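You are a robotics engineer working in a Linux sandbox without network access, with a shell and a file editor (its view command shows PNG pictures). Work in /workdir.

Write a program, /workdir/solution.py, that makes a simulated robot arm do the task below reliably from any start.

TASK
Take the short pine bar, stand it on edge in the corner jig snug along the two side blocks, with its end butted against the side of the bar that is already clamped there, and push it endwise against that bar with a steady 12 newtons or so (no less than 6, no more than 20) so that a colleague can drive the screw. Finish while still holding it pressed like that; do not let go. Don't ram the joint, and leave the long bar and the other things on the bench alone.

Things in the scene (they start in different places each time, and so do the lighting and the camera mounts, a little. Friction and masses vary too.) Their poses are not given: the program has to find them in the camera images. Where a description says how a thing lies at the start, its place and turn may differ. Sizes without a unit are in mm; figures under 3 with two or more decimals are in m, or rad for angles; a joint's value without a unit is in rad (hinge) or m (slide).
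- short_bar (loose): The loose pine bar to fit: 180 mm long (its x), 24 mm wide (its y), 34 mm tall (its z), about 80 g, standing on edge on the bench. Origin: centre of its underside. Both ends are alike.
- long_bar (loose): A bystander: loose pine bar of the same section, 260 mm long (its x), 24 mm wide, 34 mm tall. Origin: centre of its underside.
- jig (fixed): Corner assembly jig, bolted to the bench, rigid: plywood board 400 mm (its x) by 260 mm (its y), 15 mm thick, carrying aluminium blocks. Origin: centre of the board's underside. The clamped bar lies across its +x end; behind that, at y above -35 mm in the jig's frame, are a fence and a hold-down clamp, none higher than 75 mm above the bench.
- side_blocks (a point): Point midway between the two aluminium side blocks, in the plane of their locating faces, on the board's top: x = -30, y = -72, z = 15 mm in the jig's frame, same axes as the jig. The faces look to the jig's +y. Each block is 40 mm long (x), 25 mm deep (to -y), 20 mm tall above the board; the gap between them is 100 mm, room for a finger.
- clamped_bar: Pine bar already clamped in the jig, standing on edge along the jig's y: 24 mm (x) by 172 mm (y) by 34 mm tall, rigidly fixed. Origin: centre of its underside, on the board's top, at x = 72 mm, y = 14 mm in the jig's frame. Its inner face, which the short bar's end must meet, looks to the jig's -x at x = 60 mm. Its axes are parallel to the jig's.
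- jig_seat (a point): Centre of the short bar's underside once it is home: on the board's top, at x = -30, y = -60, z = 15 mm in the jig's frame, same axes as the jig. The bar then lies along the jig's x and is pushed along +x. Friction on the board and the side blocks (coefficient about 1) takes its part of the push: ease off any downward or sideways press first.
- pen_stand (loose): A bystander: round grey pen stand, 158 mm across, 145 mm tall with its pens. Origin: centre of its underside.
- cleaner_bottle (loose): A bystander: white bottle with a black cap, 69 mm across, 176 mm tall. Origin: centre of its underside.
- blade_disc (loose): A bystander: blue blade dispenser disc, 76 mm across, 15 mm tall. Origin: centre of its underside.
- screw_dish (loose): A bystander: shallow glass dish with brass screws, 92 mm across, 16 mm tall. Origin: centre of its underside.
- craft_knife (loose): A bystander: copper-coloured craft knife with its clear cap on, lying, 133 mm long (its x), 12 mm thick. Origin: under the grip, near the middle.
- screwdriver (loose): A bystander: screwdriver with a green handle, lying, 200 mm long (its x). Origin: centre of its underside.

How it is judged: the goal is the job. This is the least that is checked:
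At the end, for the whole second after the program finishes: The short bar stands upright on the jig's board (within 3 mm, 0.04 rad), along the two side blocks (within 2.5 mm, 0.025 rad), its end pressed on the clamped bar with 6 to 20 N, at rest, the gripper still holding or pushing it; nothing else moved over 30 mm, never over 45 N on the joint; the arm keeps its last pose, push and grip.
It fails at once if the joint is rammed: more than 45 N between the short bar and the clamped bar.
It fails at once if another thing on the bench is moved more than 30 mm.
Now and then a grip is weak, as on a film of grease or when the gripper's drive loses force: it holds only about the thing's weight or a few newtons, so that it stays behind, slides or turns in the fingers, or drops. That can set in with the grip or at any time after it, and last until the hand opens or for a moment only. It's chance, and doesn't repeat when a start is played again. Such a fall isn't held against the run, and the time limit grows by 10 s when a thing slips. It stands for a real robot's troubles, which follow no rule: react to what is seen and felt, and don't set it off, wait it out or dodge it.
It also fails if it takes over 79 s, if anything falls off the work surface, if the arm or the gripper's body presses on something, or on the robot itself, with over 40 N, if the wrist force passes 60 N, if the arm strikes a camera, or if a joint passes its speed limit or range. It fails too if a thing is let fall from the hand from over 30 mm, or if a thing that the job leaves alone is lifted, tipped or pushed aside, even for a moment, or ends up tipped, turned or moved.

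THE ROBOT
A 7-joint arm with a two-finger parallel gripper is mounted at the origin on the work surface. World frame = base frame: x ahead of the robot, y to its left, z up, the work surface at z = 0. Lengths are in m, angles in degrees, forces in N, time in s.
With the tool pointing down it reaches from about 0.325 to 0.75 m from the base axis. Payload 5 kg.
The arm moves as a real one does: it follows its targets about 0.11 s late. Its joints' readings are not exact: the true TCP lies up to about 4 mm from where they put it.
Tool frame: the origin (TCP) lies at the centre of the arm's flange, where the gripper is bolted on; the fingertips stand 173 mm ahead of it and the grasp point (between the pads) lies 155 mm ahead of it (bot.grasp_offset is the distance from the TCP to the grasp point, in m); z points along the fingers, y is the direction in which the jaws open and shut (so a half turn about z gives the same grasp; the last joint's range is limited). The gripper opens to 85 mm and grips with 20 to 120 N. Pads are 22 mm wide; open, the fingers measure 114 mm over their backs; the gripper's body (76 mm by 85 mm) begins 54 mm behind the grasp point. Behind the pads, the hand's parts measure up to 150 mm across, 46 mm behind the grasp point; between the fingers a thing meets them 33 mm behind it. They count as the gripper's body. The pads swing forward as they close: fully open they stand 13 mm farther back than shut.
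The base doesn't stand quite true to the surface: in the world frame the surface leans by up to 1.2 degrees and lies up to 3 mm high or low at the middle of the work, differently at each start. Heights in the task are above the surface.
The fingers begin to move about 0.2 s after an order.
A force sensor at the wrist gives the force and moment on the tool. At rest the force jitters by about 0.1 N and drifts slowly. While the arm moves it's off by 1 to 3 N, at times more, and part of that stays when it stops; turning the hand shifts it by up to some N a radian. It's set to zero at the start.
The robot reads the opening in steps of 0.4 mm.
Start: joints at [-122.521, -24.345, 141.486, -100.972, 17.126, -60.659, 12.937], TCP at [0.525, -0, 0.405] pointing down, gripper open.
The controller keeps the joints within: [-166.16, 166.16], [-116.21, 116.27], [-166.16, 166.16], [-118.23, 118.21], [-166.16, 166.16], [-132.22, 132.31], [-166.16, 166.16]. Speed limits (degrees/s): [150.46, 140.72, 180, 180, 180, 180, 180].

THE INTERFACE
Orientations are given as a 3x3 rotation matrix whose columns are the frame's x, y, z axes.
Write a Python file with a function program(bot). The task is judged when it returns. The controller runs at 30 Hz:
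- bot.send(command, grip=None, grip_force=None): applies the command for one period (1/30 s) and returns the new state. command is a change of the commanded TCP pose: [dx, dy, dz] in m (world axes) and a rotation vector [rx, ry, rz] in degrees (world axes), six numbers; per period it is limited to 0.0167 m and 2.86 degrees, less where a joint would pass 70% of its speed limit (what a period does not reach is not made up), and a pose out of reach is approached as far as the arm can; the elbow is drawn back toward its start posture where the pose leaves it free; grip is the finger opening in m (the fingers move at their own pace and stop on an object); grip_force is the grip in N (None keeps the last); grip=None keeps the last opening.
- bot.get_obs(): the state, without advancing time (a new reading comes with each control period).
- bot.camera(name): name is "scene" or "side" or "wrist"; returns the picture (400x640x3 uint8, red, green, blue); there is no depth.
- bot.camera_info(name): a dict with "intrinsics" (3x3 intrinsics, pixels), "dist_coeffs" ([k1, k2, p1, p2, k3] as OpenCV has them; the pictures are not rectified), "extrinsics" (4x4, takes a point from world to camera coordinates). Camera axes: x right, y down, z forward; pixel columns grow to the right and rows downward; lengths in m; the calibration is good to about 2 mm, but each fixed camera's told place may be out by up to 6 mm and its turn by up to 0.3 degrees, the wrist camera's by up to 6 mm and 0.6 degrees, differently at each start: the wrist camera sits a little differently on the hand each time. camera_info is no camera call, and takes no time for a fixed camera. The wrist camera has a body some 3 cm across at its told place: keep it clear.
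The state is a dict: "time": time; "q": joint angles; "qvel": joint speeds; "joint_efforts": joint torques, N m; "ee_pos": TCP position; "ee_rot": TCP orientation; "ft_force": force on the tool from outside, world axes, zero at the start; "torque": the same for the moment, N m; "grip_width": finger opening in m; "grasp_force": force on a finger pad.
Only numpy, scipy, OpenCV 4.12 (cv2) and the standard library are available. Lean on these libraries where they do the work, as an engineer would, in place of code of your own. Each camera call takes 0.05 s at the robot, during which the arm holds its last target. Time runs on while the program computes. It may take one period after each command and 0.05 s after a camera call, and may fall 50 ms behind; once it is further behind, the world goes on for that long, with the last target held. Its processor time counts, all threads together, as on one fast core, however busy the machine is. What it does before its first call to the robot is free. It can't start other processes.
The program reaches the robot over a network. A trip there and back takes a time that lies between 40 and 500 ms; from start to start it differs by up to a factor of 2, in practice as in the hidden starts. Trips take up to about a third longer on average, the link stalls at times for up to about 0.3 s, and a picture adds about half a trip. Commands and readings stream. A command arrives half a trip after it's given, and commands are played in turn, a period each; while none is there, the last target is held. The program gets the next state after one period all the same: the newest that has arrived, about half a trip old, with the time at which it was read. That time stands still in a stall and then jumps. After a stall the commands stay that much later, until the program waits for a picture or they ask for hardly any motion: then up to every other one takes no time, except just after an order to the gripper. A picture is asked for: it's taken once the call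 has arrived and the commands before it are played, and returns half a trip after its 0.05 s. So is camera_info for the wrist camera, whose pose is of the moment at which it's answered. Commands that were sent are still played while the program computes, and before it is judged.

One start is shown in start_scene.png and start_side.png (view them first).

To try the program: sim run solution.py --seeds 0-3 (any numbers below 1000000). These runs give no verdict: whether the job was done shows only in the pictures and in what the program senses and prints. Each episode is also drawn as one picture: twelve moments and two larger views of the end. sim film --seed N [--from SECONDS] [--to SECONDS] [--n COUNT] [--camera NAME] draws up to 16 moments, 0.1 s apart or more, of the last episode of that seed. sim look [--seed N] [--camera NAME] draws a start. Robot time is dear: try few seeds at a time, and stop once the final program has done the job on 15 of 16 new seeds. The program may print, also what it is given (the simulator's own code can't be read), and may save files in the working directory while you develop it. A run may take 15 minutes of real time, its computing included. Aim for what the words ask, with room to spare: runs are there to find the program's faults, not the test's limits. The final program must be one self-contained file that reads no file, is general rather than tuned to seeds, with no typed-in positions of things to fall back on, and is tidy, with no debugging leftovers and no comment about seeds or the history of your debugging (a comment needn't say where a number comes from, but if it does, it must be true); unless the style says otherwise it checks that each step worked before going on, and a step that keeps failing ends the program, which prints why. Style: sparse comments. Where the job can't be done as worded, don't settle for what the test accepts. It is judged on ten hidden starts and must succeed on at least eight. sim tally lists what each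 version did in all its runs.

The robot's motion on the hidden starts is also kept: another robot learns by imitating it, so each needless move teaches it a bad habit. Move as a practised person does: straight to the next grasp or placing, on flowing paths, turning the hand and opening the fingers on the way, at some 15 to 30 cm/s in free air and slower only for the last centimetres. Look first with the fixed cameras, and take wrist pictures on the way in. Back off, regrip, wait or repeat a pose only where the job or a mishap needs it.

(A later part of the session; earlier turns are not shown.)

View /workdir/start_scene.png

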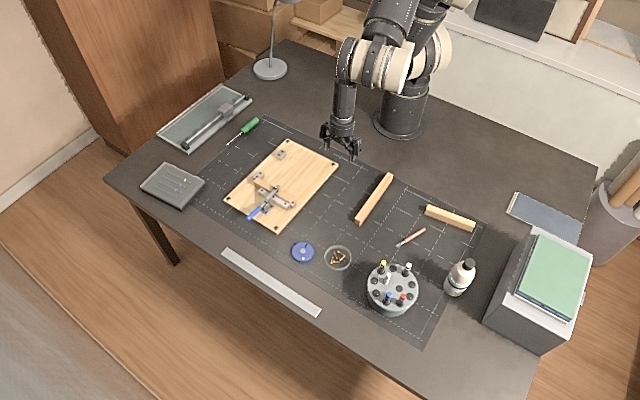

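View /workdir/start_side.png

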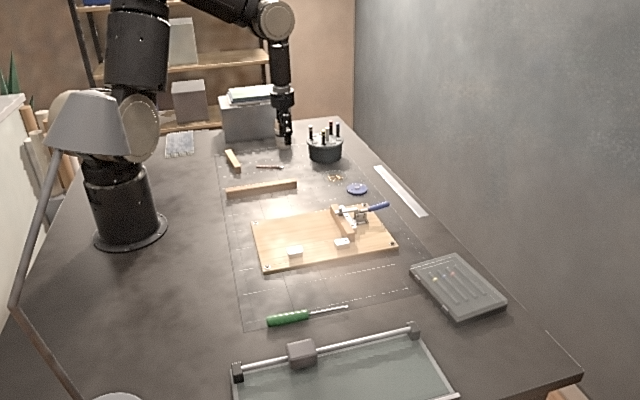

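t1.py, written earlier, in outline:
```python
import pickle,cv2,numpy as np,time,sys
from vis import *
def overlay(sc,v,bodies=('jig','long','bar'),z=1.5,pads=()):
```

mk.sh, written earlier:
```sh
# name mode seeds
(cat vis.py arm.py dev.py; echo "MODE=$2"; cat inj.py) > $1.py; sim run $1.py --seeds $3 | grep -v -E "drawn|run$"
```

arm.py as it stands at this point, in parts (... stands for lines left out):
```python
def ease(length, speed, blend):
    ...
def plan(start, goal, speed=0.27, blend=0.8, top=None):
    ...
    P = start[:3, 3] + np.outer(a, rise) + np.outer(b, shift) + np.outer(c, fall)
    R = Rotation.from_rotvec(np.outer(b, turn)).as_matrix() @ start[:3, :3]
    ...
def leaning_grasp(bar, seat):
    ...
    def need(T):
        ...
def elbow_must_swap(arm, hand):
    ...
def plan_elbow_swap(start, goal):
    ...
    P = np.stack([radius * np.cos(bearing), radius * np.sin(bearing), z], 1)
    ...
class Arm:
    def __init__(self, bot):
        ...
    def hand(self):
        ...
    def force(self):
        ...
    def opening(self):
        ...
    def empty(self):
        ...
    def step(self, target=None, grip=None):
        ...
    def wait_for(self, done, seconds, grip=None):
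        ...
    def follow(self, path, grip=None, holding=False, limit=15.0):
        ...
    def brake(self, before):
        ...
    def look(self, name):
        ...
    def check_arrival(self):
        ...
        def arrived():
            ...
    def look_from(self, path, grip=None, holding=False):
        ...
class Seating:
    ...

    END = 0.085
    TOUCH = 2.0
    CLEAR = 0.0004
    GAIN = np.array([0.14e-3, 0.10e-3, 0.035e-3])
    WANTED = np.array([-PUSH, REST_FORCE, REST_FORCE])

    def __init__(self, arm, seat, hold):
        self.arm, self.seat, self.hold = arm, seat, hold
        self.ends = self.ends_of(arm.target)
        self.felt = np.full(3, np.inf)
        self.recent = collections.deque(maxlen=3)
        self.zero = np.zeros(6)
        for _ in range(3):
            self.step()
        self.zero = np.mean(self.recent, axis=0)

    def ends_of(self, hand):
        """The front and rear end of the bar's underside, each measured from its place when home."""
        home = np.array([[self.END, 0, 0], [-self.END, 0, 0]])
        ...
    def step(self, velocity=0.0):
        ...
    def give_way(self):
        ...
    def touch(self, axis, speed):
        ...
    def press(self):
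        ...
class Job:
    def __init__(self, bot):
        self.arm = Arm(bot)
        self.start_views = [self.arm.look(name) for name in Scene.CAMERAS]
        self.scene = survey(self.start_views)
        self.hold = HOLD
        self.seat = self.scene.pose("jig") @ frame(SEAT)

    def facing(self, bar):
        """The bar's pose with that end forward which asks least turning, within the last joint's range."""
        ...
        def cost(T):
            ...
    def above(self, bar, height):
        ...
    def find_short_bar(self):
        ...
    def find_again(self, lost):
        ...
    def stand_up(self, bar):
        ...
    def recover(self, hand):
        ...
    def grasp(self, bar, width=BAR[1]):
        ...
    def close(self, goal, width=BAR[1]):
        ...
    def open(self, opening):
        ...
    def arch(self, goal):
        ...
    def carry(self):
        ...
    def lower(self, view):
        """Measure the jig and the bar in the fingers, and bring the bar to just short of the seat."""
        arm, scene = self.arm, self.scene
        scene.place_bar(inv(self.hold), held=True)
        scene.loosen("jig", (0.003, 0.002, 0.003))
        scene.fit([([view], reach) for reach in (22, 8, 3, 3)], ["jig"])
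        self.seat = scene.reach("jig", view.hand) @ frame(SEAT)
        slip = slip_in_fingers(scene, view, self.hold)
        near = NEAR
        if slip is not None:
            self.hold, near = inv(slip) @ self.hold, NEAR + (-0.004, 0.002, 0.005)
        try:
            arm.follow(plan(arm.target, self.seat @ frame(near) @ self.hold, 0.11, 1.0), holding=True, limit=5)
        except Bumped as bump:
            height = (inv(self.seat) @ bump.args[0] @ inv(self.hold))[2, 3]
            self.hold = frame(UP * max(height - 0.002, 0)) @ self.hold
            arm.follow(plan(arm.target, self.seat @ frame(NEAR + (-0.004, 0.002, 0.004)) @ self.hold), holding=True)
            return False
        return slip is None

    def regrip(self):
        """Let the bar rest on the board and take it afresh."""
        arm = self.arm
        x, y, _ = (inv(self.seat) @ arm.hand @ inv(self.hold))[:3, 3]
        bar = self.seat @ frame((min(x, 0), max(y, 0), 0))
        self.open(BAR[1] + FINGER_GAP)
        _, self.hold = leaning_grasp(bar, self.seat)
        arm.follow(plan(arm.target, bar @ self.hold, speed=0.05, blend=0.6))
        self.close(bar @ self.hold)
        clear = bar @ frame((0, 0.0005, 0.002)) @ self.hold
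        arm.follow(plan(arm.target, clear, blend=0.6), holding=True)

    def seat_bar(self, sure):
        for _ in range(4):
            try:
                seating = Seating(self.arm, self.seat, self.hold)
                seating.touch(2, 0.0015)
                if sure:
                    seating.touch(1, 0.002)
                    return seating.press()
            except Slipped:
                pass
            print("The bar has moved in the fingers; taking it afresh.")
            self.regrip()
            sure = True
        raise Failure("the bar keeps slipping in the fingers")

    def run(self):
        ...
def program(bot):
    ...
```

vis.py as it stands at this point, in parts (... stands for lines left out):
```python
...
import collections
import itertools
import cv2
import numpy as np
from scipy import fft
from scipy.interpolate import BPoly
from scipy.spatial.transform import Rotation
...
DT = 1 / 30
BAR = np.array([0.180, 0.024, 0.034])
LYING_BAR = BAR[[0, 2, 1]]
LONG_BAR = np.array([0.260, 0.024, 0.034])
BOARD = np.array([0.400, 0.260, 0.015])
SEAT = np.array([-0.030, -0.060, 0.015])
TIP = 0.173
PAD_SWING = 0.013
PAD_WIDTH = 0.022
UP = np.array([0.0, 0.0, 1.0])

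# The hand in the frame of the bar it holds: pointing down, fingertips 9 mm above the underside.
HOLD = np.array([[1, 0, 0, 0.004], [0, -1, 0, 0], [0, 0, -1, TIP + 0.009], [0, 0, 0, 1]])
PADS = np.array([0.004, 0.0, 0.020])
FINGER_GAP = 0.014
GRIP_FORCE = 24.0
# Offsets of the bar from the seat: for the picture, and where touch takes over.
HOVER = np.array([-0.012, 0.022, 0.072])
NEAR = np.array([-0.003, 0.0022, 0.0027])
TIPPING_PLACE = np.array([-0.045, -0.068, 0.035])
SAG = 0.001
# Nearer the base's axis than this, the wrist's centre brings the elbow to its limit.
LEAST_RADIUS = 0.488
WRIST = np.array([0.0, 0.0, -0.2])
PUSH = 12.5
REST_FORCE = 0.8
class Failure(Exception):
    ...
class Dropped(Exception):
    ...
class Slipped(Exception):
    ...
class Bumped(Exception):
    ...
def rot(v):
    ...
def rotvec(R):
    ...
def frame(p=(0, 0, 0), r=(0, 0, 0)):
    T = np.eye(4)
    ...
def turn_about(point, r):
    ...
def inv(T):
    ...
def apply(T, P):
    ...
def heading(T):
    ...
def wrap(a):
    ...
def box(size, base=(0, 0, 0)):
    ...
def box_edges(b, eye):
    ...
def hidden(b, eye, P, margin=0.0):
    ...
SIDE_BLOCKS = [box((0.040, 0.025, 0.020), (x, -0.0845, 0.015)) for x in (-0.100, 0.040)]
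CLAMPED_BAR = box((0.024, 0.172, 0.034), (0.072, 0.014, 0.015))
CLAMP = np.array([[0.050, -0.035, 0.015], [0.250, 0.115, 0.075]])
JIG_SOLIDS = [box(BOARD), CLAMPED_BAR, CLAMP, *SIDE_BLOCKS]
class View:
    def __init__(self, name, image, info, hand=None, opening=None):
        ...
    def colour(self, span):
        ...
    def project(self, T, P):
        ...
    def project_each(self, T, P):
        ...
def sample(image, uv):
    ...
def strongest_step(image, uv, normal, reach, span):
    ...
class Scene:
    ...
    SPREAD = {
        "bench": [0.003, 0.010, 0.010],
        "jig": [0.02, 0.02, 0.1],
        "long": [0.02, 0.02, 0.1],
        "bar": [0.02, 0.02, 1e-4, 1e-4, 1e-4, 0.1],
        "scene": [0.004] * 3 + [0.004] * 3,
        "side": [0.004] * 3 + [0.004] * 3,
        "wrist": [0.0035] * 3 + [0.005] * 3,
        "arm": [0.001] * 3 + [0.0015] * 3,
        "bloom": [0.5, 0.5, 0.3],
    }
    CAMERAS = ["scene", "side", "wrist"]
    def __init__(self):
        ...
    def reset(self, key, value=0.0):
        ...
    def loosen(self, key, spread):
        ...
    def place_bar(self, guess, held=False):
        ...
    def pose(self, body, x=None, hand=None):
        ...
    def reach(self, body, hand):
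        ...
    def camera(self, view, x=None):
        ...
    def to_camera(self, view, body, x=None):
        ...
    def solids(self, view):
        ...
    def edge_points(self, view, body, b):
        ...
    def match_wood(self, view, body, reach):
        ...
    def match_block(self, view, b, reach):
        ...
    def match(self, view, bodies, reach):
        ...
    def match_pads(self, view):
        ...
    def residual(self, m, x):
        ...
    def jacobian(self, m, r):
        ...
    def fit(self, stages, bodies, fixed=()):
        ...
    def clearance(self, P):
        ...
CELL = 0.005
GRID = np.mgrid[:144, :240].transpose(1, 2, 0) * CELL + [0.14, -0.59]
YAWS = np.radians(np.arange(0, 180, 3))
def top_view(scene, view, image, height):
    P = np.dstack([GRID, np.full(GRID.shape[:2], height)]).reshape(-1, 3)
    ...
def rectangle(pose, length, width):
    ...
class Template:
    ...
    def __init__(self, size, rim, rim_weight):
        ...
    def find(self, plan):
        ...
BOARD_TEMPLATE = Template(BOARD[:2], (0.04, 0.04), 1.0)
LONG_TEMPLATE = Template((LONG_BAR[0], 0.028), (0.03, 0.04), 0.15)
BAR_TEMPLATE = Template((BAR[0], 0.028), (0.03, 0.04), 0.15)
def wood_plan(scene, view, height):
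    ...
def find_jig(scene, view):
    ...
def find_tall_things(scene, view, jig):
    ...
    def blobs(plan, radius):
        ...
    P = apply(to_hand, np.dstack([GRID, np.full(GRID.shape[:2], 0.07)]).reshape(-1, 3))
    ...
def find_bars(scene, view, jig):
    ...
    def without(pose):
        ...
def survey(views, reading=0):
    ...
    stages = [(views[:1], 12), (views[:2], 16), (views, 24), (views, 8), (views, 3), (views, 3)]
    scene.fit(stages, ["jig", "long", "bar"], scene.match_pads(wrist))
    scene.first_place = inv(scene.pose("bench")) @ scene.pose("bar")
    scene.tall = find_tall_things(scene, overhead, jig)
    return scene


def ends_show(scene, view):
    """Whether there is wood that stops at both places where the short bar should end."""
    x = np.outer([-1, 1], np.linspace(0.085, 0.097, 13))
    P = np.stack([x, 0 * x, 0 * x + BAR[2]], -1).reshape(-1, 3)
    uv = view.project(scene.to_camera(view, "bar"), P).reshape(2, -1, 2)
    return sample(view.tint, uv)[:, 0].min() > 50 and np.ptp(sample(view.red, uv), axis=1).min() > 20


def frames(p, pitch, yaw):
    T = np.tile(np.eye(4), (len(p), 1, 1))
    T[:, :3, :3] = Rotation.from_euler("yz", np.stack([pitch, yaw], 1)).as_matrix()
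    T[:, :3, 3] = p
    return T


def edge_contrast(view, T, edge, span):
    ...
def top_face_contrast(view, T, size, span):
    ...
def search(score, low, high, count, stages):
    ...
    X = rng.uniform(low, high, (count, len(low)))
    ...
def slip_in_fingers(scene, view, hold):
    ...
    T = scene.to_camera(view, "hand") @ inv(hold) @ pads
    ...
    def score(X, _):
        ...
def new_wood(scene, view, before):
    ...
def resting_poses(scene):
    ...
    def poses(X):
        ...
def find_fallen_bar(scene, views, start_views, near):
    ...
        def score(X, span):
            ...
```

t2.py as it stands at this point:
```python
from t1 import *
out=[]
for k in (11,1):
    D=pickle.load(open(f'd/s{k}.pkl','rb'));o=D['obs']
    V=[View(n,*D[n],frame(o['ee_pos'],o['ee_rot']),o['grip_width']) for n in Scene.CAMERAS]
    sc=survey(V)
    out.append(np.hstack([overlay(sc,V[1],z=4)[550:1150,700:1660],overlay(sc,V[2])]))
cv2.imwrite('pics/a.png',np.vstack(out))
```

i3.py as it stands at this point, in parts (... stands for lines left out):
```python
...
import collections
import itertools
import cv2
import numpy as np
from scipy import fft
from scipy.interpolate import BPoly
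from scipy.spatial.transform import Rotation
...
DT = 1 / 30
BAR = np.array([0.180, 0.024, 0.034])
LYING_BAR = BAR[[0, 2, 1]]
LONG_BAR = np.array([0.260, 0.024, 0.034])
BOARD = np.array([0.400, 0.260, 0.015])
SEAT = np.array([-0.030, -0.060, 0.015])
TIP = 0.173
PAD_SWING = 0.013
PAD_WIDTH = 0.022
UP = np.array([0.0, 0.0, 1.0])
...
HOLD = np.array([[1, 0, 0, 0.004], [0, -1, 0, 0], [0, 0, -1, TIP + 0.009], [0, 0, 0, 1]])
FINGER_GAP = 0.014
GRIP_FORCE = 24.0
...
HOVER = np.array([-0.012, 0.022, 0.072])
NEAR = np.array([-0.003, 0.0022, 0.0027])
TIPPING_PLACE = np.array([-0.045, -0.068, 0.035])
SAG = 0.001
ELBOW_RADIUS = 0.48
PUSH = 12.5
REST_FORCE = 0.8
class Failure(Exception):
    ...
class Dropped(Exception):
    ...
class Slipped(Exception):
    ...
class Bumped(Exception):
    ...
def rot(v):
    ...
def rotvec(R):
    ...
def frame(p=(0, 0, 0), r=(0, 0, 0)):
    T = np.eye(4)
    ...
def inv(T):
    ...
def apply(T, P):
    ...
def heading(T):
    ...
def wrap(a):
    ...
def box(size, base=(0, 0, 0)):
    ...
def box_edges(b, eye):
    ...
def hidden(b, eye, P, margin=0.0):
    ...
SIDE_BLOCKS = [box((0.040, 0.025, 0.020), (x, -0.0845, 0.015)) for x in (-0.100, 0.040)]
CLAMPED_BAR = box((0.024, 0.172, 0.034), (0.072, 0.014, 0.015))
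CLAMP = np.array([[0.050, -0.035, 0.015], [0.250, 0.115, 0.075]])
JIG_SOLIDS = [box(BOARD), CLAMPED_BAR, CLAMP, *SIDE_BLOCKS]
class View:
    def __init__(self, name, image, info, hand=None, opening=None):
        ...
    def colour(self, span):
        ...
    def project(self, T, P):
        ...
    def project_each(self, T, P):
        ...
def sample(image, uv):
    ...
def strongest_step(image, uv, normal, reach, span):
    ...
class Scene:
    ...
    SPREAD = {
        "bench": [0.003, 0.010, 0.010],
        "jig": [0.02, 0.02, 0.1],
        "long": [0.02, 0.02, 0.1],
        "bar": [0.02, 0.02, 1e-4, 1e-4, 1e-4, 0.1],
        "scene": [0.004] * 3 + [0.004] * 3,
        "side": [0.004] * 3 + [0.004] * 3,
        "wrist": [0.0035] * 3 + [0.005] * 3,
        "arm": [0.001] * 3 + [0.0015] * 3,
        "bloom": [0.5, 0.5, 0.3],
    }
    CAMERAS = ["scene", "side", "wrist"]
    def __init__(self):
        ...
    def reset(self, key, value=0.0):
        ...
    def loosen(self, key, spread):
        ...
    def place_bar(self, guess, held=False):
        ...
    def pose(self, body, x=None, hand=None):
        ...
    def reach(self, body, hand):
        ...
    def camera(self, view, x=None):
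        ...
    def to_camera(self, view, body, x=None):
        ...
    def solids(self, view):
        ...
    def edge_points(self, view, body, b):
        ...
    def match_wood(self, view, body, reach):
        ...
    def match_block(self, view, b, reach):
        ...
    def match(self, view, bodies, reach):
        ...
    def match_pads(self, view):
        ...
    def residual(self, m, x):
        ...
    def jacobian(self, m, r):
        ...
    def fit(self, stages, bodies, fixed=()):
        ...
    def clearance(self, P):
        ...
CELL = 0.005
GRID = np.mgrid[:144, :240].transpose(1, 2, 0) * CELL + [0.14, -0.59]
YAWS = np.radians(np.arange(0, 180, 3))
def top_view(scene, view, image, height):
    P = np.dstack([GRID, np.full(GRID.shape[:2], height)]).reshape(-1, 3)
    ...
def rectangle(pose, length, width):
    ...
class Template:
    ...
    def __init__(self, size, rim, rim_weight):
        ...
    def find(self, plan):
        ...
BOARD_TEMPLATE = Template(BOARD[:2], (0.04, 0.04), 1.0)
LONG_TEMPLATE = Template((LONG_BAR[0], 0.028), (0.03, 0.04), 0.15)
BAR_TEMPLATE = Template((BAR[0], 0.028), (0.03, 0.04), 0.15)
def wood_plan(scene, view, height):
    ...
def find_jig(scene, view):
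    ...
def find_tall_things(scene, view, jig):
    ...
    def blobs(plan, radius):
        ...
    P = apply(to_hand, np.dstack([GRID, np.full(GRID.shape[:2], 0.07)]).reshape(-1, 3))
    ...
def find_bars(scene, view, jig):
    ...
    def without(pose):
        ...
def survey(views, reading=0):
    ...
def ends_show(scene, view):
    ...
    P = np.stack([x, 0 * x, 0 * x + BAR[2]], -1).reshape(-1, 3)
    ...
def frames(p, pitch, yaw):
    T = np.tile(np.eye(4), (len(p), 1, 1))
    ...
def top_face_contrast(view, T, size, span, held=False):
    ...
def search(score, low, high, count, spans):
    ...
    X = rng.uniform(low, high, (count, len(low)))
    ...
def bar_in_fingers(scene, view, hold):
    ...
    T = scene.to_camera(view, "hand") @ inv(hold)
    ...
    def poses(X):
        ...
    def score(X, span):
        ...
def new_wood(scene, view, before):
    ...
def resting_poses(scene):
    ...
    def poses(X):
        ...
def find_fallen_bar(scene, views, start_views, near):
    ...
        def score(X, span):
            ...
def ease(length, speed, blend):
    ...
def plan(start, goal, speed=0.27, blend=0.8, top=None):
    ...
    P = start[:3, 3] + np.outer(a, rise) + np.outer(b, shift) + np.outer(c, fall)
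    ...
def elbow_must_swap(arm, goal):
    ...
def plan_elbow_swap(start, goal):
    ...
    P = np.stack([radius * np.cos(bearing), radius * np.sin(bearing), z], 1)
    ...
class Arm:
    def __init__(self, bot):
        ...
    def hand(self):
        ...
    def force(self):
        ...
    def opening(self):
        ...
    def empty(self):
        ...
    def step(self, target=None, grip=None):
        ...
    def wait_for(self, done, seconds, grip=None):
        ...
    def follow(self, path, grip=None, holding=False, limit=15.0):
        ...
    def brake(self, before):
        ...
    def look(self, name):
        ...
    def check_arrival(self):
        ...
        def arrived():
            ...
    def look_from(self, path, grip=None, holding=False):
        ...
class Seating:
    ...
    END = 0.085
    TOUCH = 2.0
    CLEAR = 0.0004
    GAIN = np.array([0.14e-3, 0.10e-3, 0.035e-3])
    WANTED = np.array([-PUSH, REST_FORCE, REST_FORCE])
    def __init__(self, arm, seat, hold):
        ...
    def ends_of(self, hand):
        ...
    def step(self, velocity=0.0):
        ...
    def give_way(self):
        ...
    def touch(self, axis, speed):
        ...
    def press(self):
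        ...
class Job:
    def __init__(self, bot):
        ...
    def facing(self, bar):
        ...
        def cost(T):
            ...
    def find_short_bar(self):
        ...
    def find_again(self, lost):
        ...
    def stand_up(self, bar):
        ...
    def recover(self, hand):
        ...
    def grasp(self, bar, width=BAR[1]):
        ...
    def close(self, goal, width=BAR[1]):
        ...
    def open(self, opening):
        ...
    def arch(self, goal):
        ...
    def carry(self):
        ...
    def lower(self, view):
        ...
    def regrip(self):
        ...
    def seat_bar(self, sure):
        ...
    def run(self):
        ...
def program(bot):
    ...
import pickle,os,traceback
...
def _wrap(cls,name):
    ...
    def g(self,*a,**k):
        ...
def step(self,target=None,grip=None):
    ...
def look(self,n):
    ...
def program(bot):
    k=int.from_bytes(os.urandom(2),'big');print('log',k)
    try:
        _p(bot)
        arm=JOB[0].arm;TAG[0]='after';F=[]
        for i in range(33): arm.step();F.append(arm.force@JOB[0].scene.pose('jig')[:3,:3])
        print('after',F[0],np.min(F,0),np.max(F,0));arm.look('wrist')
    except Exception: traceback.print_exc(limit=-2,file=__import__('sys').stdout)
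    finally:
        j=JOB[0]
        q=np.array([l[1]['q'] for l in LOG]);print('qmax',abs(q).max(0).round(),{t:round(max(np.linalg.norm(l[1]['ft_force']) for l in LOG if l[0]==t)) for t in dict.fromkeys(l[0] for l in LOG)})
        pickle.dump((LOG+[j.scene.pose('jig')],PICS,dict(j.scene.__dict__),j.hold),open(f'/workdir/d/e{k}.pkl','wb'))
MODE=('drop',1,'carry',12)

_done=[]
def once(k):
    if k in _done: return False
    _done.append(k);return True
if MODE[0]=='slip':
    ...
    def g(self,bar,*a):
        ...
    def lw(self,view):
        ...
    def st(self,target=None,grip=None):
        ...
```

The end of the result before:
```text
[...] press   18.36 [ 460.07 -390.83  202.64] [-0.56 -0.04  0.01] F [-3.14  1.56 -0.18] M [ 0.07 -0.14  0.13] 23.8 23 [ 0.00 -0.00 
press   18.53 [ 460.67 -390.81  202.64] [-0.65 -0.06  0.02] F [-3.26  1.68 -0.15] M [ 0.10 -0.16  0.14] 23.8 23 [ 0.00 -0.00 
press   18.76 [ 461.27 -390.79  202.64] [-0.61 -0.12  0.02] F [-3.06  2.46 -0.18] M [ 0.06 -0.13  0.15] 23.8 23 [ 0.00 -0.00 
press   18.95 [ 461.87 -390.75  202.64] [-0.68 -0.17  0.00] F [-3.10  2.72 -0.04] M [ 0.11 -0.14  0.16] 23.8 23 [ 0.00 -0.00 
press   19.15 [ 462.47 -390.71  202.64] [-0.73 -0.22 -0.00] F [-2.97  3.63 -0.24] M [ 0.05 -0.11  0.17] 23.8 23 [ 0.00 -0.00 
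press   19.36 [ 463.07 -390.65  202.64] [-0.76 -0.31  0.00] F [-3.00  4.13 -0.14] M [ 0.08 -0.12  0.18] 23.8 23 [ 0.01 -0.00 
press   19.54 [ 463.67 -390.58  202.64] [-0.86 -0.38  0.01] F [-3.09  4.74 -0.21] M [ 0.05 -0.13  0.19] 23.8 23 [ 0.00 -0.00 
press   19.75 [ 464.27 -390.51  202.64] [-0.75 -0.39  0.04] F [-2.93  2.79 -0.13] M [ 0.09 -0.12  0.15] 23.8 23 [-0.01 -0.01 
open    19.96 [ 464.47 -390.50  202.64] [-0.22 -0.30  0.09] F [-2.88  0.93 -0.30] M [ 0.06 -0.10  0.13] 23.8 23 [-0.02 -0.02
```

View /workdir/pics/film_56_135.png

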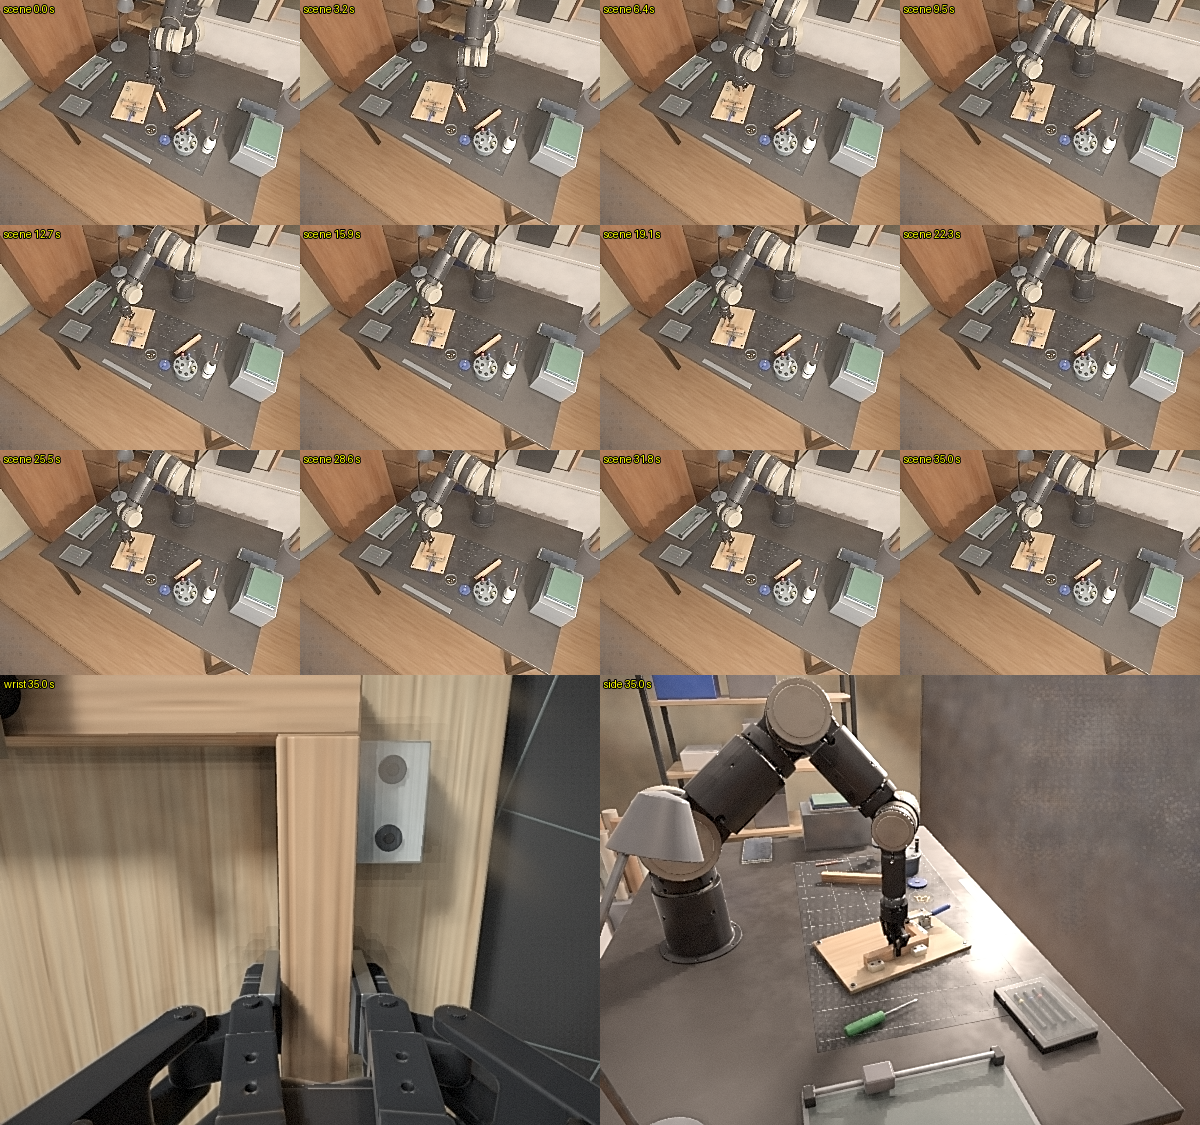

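```bash
cd /workdir; python - <<'E'
s=open('arm.py').read()
s=s.replace("def __init__(self, arm, seat, hold):","def __init__(self, arm, seat, hold, force_in_air):")
s=s.replace('''        self.zero = np.mean(self.recent, axis=0)
''','''        self.zero = np.mean(self.recent, axis=0)
        # The sensor drifts, but a larger change since the bar hung free is contact.
        in_air = force_in_air @ seat[:3, :3]
        self.zero[:3] = np.clip(self.zero[:3], in_air - 1.5, in_air + 1.5)
''')
s=s.replace("Seating(self.arm, self.seat, self.hold)","Seating(self.arm, self.seat, self.hold, self.force_in_air)")
s=s.replace('''@ frame(SEAT)

    def facing''','''@ frame(SEAT)
        self.force_in_air = None

    def facing''')
s=s.replace('''        scene.place_bar(inv(self.hold), held=True)
''','''        self.force_in_air = arm.force
        scene.place_bar(inv(self.hold), held=True)
''')
s=s.replace("bar @ frame((0, 0.0005, 0.002)) @ self.hold","bar @ frame((-0.003, 0.0012, 0.002)) @ self.hold")
open('arm.py','w').write(s)
s=open('vis.py').read().replace("0.0022, 0.0027])","0.0022, 0.0032])");open('vis.py','w').write(s)
E
python - <<'E'
from t1 import *
import glob,os
for f in sorted(glob.glob('d/e*.pkl'),key=os.path.getmtime)[-24:]:
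    L=pickle.load(open(f,'rb'))[0][:-1]
    i=[k for k,l in enumerate(L) if l[0]=='lower'];j=[k for k,l in enumerate(L) if l[0]=='touch']
    if i and j: print(f,np.array(L[j[0]][1]['ft_force'])-L[i[0]-1][1]['ft_force'],np.array(L[j[0]][1]['ft_force'])-L[i[0]][1]['ft_force'],np.array(L[j[0]][1]['ft_force'])-np.mean([l[1]['ft_force'] for l in L[i[0]:i[0]+3]],0))
E
```

```text
d/e42457.pkl [-0.4  0.6  0. ] [-0.4  0.3 -0.3] [-0.4  0.4 -0.3]
d/e45672.pkl [-0.5 -0.   0.8] [-0.3 -0.1  0.3] [-0.3 -0.2  0.2]
d/e62102.pkl [0.1 0.2 0.6] [-0.1  0.3  0. ] [-0.1  0.2  0.2]
d/e19866.pkl [0.6 0.6 1. ] [0.  0.2 0.5] [0.2 0.2 0.4]
d/e9869.pkl [0.3 0.8 0.1] [0.3 0.  0.1] [0.4 0.  0.1]
d/e35096.pkl [-0.5  0.5  0. ] [ 0.   0.5 -0. ] [-0.   0.5 -0. ]
d/e44474.pkl [-0.  -0.1  0.2] [-0.2 -0.   0.2] [-0.2 -0.1  0.2]
d/e48679.pkl [-0.2 -0.1  0.5] [0.  0.1 0.3] [-0.  -0.   0.3]
d/e3828.pkl [0.4 0.5 0.4] [ 0.1 -0.5  0.2] [ 0.  -0.6  0.1]
d/e8973.pkl [-0.5  0.3 -0.1] [-0.2  0.1 -0.1] [-0.2 -0.  -0.2]
d/e24497.pkl [-0.   0.5  0.4] [-0.3  0.3  0.3] [-0.1  0.3  0.3]
d/e3649.pkl [0.  0.6 0. ] [0.5 0.1 0.3] [0.4 0.3 0. ]
d/e4154.pkl [0.2 0.2 0.5] [0.  0.1 0.5] [0.  0.1 0.3]
d/e47745.pkl [ 0.2 -0.2  0.4] [ 0.2 -0.4  0. ] [ 0.  -0.3  0. ]
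d/e36155.pkl [0.1 0.5 0.3] [0.3 0.3 0.3] [0.4 0.3 0.2]
```

```bash
cd /workdir; cat vis.py arm.py > solution.py; awk 'length>120' solution.py; grep -n "print(" solution.py; python - <<'E'
import ast,re,collections
s=open('/workdir/solution.py').read();t=ast.parse(s)
names=set()
for n in ast.walk(t):
    if isinstance(n,(ast.FunctionDef,ast.ClassDef)): names.add(n.name)
    if isinstance(n,ast.Name) and isinstance(n.ctx,ast.Store): names.add(n.id)
    if isinstance(n,ast.Attribute) and isinstance(n.ctx,ast.Store): names.add(n.attr)
    if isinstance(n,ast.arg): names.add(n.arg)
print([n for n in names if len(re.findall(r'\b'+n+r'\b',s))<2])
E
sim run solution.py --seeds 1000-1003
```

```text
1042:            print("The bar has moved in the fingers; taking it afresh.")
1054:                print("The bar is not in the fingers; looking for it.")
1061:        print(f"The bar is seated and held against the clamped bar with {Job(bot).run():.1f} N.")
1063:        print(f"Stopped: {reason}.")
1065:        print("Stopped: the hand met an obstacle.")
['program']
seed 1000: ran (8.28 s, 1.23 s of it while the program computed)
  peaks (forces smoothed over 0.04 s; joint_speed as a share of its limit): {'wrist_N': 0.91, 'joint_speed': 0.35}
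  printed:
    Stopped: neither loose bar has the short bar's length.
seed 1001: ran (33.52 s, 0.83 s of it while the program computed)
  peaks (forces smoothed over 0.04 s; joint_speed as a share of its limit): {'wrist_N': 52.26, 'joint_speed': 0.24}
  printed:
    The bar has moved in the fingers; taking it afresh.
    The bar is seated and held against the clamped bar with 11.9 N.
seed 1002: ran (30.08 s, 1.37 s of it while the program computed)
  peaks (forces smoothed over 0.04 s; joint_speed as a share of its limit): {'wrist_N': 19.24, 'joint_speed': 0.72}
  printed:
    The bar is seated and held against the clamped bar with 12.7 N.
seed 1003: ran (20.38 s, 0.78 s of it while the program computed)
  peaks (forces smoothed over 0.04 s; joint_speed as a share of its limit): {'wrist_N': 20.32, 'joint_speed': 0.19}
  printed:
    The bar is seated and held against the clamped bar with 11.6 N.
seed 1000 drawn, picture: /workdir/pics/film_60_1000.png
seed 1001 drawn, picture: /workdir/pics/film_60_1001.png
seed 1002 drawn, picture: /workdir/pics/film_60_1002.png
seed 1003 drawn, picture: /workdir/pics/film_60_1003.png
4 run
```

```bash
cd /workdir; cat vis.py arm.py dev.py > e1.py; sim run e1.py --seeds 1000,1001
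```

View /workdir/pics/film_60_1001.png

```text
seed 1000: ran (9.6 s, 1.1 s of it while the program computed)
  peaks (forces smoothed over 0.04 s; joint_speed as a share of its limit): {'wrist_N': 1.04, 'joint_speed': 0.35}
  printed:
    log 9970
    Stopped: neither loose bar has the short bar's length.
    after [ 0.08 -0.37 -0.25] [-0.04 -0.71 -0.43] [ 0.52 -0.29  0.05]
    qmax [123.  58. 159. 115.  41.  61. 115.] {'find_short_bar': 4, 'after': 1}
seed 1001: ran (22.13 s, 0.7 s of it while the program computed)
  peaks (forces smoothed over 0.04 s; joint_speed as a share of its limit): {'wrist_N': 15.66, 'joint_speed': 0.24}
  printed:
    log 6577
    touch 13.5 [-3.    2.2   1.62 -3.    2.2   1.53] [-0.99 -0.16  3.04] [-0.02 -0.18 -0.02]
    touch 15.8 [-3.    0.05  1.63 -3.    0.    1.54] [ 1.37  5.69 -0.73] [-0.02  0.06  0.03]
    press 19.4 [ 1.35 -0.17  1.77  1.35 -0.21  1.68] [-11.89   1.12   2.57] [ 0.   -0.29  0.1 ]
    The bar is seated and held against the clamped bar with 11.9 N.
    after [-12.35   1.     1.8 ] [-12.56   0.82   1.61] [-12.16   1.2    2.  ]
    qmax [165.  57. 162. 115.  37.  61.  44.] {'find_short_bar': 4, 'grasp': 3, 'close': 25, 'carry': 8, 'lower': 2, 'seat_bar': 1, 'touch': 15, 'press': 13, 'after': 13}
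seed 1000 drawn, picture: /workdir/pics/film_62_1000.png
seed 1001 drawn, picture: /workdir/pics/film_62_1001.png
2 run
```

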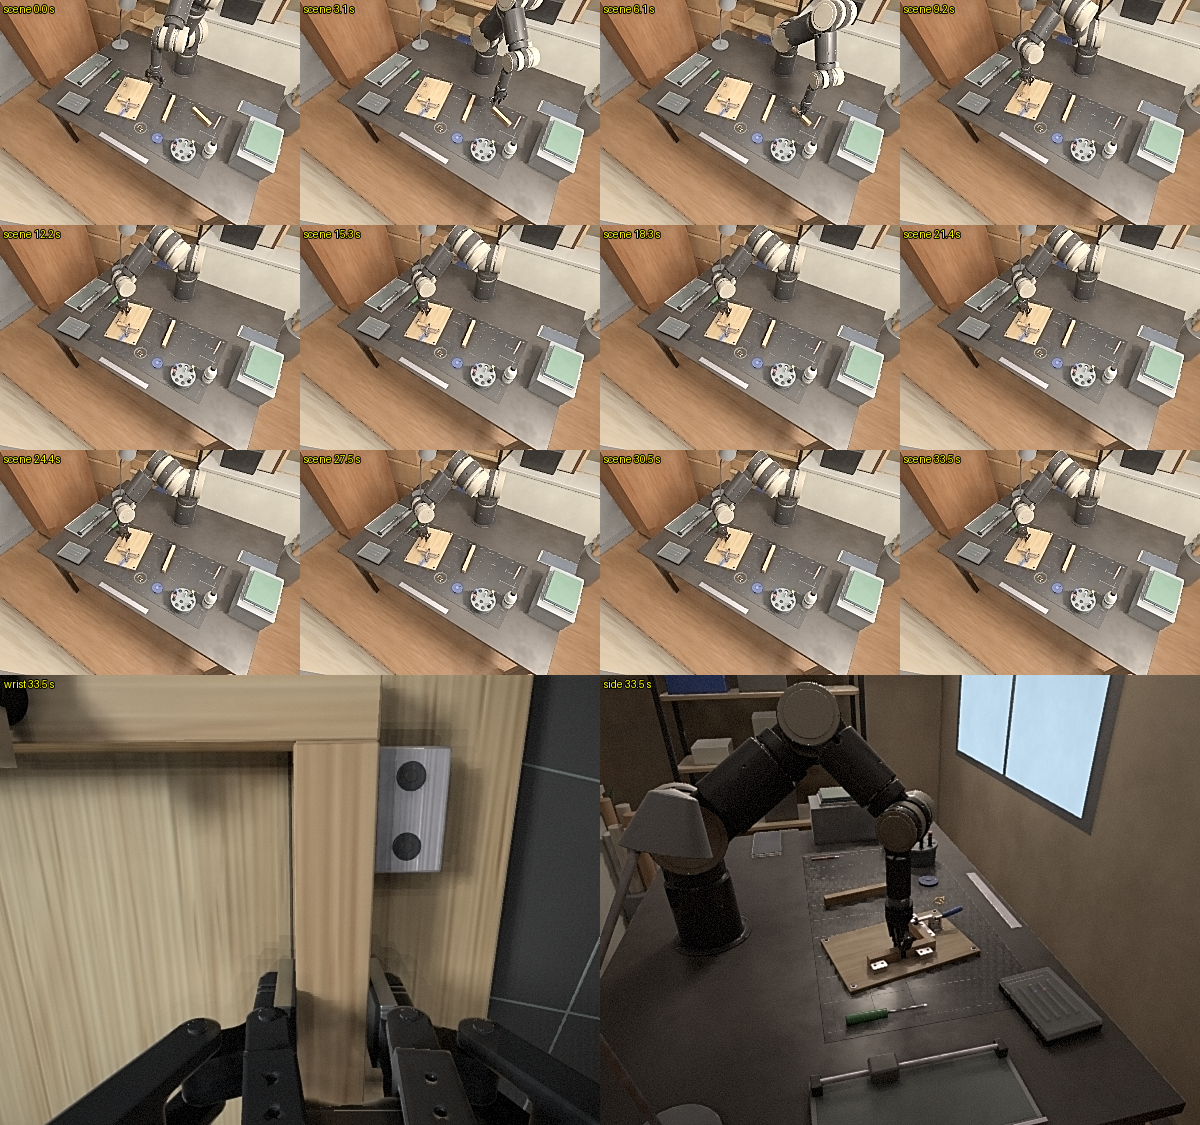

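```bash
cd /workdir; sed -i 's/^GRIP_FORCE = 24.0/# A light grip lets the bar slide, should it meet something, before the wrist is overloaded.\nGRIP_FORCE = 20.0/' vis.py; cat > s1.py <<'E'
from t1 import *
log,pics,sd,hold=pickle.load(open(f'd/e{sys.argv[1]}.pkl','rb'))
V=[View(*p[:5]) for p in pics]
sc=survey(V[:3]);a=[overlay(sc,v,z=1) for v in V[:3]]
b=[overlay(sc,V[3],z=1)];sc.fit([([V[3]], r) for r in (20, 8, 3, 3)], ["bar", "long"]);b+=[overlay(sc,V[3],z=1),pics[3][1][...,::-1]]
x = np.outer([-1, 1], np.linspace(0.085, 0.097, 13));P = np.stack([x, 0 * x, 0 * x + BAR[2]], -1).reshape(-1, 3);v=V[3]
uv = v.project(sc.to_camera(v, "bar"), P).reshape(2, -1, 2);print(uv[:,[0,-1]],sample(v.tint,uv),sample(v.red,uv),sep='\n')
cv2.imwrite('pics/a.png',np.vstack([np.hstack(a),np.hstack(b)]))
E
python s1.py 9970
```

View /workdir/pics/a.png

```text
[[[330.5  71. ]
  [330.2  48. ]]

 [[333.2 328.5]
  [333.4 342.8]]]
[[98.1 98.2 97.8 96.6 93.7 84.  49.4 11.9  4.7  5.6  5.5  5.6  5.5]
 [18.1 17.8 16.5 13.  15.2 31.4 24.4 15.4  8.6  6.6  5.7  6.5  6.4]]
[[235.1 236.  237.  237.1 198.2  99.9  38.6  45.8  47.2  45.8  49.   46.9  42.7]
 [255.  255.  255.  255.  248.9 201.4 163.1 162.8 158.8 155.6 149.4 143.6 137.1]]
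```

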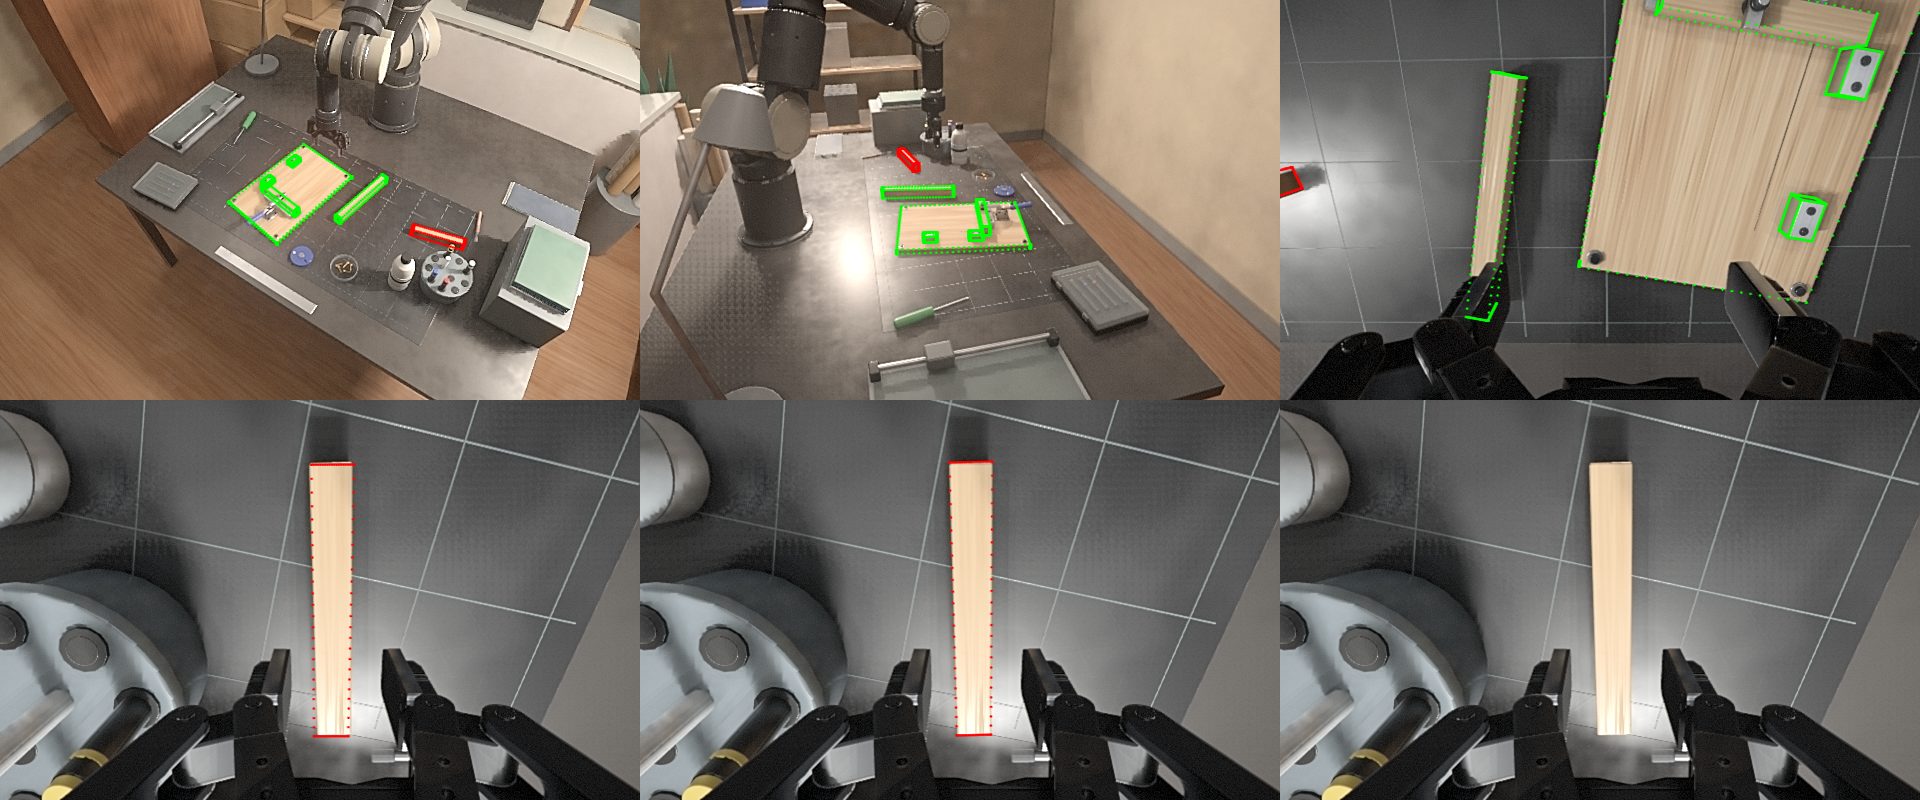

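```bash
cd /workdir; python - <<'E'
s=open('vis.py').read()
a=s.index("def ends_show");b=s.index("def frames")
s=s[:a]+'''def is_short_bar(scene, view):
    """Whether there is wood along the fitted bar, and it does not run on past either end."""
    def along(image, start, stop):
        P = np.array([(side * x, 0, BAR[2]) for side in (-1, 1) for x in np.linspace(start, stop, 13)])
        return sample(image, view.project(scene.to_camera(view, "bar"), P).reshape(2, -1, 2))

    runs_on = (along(view.tint, 0.094, 0.100).min(1) > 50) & (np.ptp(along(view.red, 0.085, 0.097), axis=1) < 20)
    return (along(view.tint, 0.0, 0.085) > 50).mean() > 0.5 and not runs_on.any()


'''+s[b:]
open('vis.py','w').write(s)
s=open('arm.py').read().replace("ends_show","is_short_bar");open('arm.py','w').write(s)
E
python - <<'E'
from t1 import *
import glob,os
for f in sorted(glob.glob('d/e*.pkl'),key=os.path.getmtime)[-14:]:
    log,pics,sd,hold=pickle.load(open(f,'rb'))
    V=[View(*p[:5]) for p in pics[:3]];H=[View(*p[:5]) for p in pics if p[5]=='find_short_bar'];r=[]
    for k,h in enumerate(H):
        sc=survey(V,k);sc.fit([([h], r) for r in (20, 8, 3, 3)], ["bar", "long"]);r.append(is_short_bar(sc,h))
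        if not k: d=[(round(np.linalg.norm(t[0]-sc.pose('bar')[:2,3])*1000),t[2]) for t in sc.tall]
    print(f,r,d)
E
cat vis.py arm.py dev.py > e1.py;(sh mk.sh i3 "('drop',1,'carry',12)" 19 > o1.txt & sh mk.sh i1 "('slip',0,0.005,0)" 1001 > o2.txt & sim run e1.py --seeds 1000 > o3.txt; wait); cat o1.txt o2.txt o3.txt; sim tally | tail -8
```

```text
d/e35096.pkl [True] [(362, 0.145), (341, 0.145), (909, 0.145), (254, 0.176)]
d/e21083.pkl [True] [(497, 0.145), (389, 0.145), (781, 0.145), (276, 0.176)]
d/e44474.pkl [True] [(497, 0.145), (389, 0.145), (781, 0.145), (276, 0.176)]
d/e48679.pkl [True] [(497, 0.145), (389, 0.145), (781, 0.145), (276, 0.176)]
d/e58242.pkl [] [(497, 0.145), (389, 0.145), (781, 0.145), (276, 0.176)]
d/e3828.pkl [True] [(584, 0.145), (160, 0.145), (724, 0.145), (534, 0.176), (351, 0.176), (167, 0.176), (791, 0.176), (157, 0.176)]
d/e8973.pkl [True] [(513, 0.145), (347, 0.145), (764, 0.145), (373, 0.176), (271, 0.176)]
d/e24497.pkl [True] [(569, 0.145), (270, 0.145), (709, 0.145), (358, 0.176)]
d/e3649.pkl [True] [(540, 0.145), (466, 0.145), (740, 0.145), (439, 0.176)]
d/e4154.pkl [True] [(407, 0.145), (360, 0.145), (858, 0.145), (333, 0.176)]
d/e47745.pkl [True] [(317, 0.145), (355, 0.145), (950, 0.145), (288, 0.176)]
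d/e36155.pkl [True] [(639, 0.145), (521, 0.145), (404, 0.145), (628, 0.145), (517, 0.176)]
d/e9970.pkl [True, False] [(334, 0.145), (150, 0.145), (972, 0.145), (200, 0.176)]
d/e6577.pkl [True] [(337, 0.145), (335, 0.145), (945, 0.145), (287, 0.176)]
seed 19: ran (27.4 s, 2.2 s of it while the program computed)
  peaks (forces smoothed over 0.04 s; joint_speed as a share of its limit): {'wrist_N': 21.39, 'joint_speed': 0.24}
  printed:
    log 41674
    inject 6.25
    EXC Dropped carry 7.375
    The bar is not in the fingers; looking for it.
    touch 20.0 [-3.    2.2   1.65 -3.    2.2   1.34] [0.49 0.94 0.98] [0.02 0.   0.07]
    touch 21.3 [-3.    1.97  1.65 -3.    1.64  1.34] [-0.69  7.39 -1.17] [0.03 0.05 0.17]
    press 24.6 [3.78 1.51 1.72 3.78 1.18 1.41] [-11.69   0.86   2.7 ] [-0.05 -0.17  0.08]
    The bar is seated and held against the clamped bar with 11.7 N.
    after [-11.66   0.68   1.37] [-11.95   0.68   0.92] [-11.48   1.2    1.37]
    qmax [160.  60. 164. 116.  38.  61.  38.] {'find_short_bar': 3, 'grasp': 2, 'close': 27, 'carry': 27, 'find_again': 2, 'lower': 2, 'seat_bar': 1, 'touch': 11, 'press': 12, 'after': 12}
seed 1001: ran (27.57 s, 1.15 s of it while the program computed)
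  peaks (forces smoothed over 0.04 s; joint_speed as a share of its limit): {'wrist_N': 18.66, 'joint_speed': 0.24}
  printed:
    log 16580
    EXC Dropped carry 6.9917
    The bar is not in the fingers; looking for it.
    touch 19.6 [-3.    2.2   1.51 -3.    2.2   1.42] [-0.8  -0.42  3.87] [-0.09 -0.16 -0.03]
    touch 22.1 [-3.   -0.03  1.53 -3.   -0.08  1.44] [ 0.99  6.81 -0.78] [-0.04  0.07  0.01]
    press 24.9 [ 1.4  -0.22  1.64  1.4  -0.27  1.54] [-11.85   1.12   2.69] [-0.05 -0.27  0.1 ]
    The bar is seated and held against the clamped bar with 11.8 N.
    after [-12.37   0.99   1.82] [-12.53   0.63   1.39] [-12.14   1.01   1.82]
    qmax [165.  57. 162. 115.  38.  61.  45.] {'find_short_bar': 4, 'grasp': 3, 'close': 18, 'carry': 22, 'find_again': 3, 'lower': 2, 'seat_bar': 1, 'touch': 11, 'press': 13, 'after': 13}
seed 1000: stopped at 11.88 s: the force at the wrist passed 60 N (11.88 s, 0.88 s of it while the program computed)
  peaks (forces smoothed over 0.04 s; joint_speed as a share of its limit): {'wrist_N': 60.09, 'joint_speed': 0.35}
  printed:
    log 39679
    qmax [158.  62. 163. 109.  41.  61. 120.] {'find_short_bar': 4, 'grasp': 4, 'close': 11, 'carry': 4, 'lower': 48}
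seed 1000 drawn, picture: /workdir/pics/film_64_1000.png
1 run
version 20, i3.py: 1 runs, on seeds 19; peak wrist force 13 N, highest fall 0 mm, largest shift of a thing to be left alone 0 mm
version 21, e1.py: 3 runs, on seeds 20-22; peak wrist force 27 N, highest fall 2 mm, largest shift of a thing to be left alone 0 mm
version 22, e1.py: 4 runs, on seeds 19,125,131,135; peak wrist force 23 N, highest fall 0 mm, largest shift of a thing to be left alone 0 mm
version 23, solution.py as it stands: 4 runs, on seeds 1000-1003; peak wrist force 52 N, highest fall 0 mm, largest shift of a thing to be left alone 0 mm
version 24, e1.py: 2 runs, on seeds 1000-1001; peak wrist force 16 N, highest fall 0 mm, largest shift of a thing to be left alone 0 mm
version 25, e1.py: 1 runs, on seeds 1000; peak wrist force 60 N, highest fall 0 mm, largest shift of a thing to be left alone 0 mm
version 26, i3.py: 1 runs, on seeds 19; peak wrist force 21 N, highest fall 0 mm, largest shift of a thing to be left alone 0 mm
version 27, i1.py: 1 runs, on seeds 1001; peak wrist force 19 N, highest fall 35 mm, largest shift of a thing to be left alone 0 mm
```

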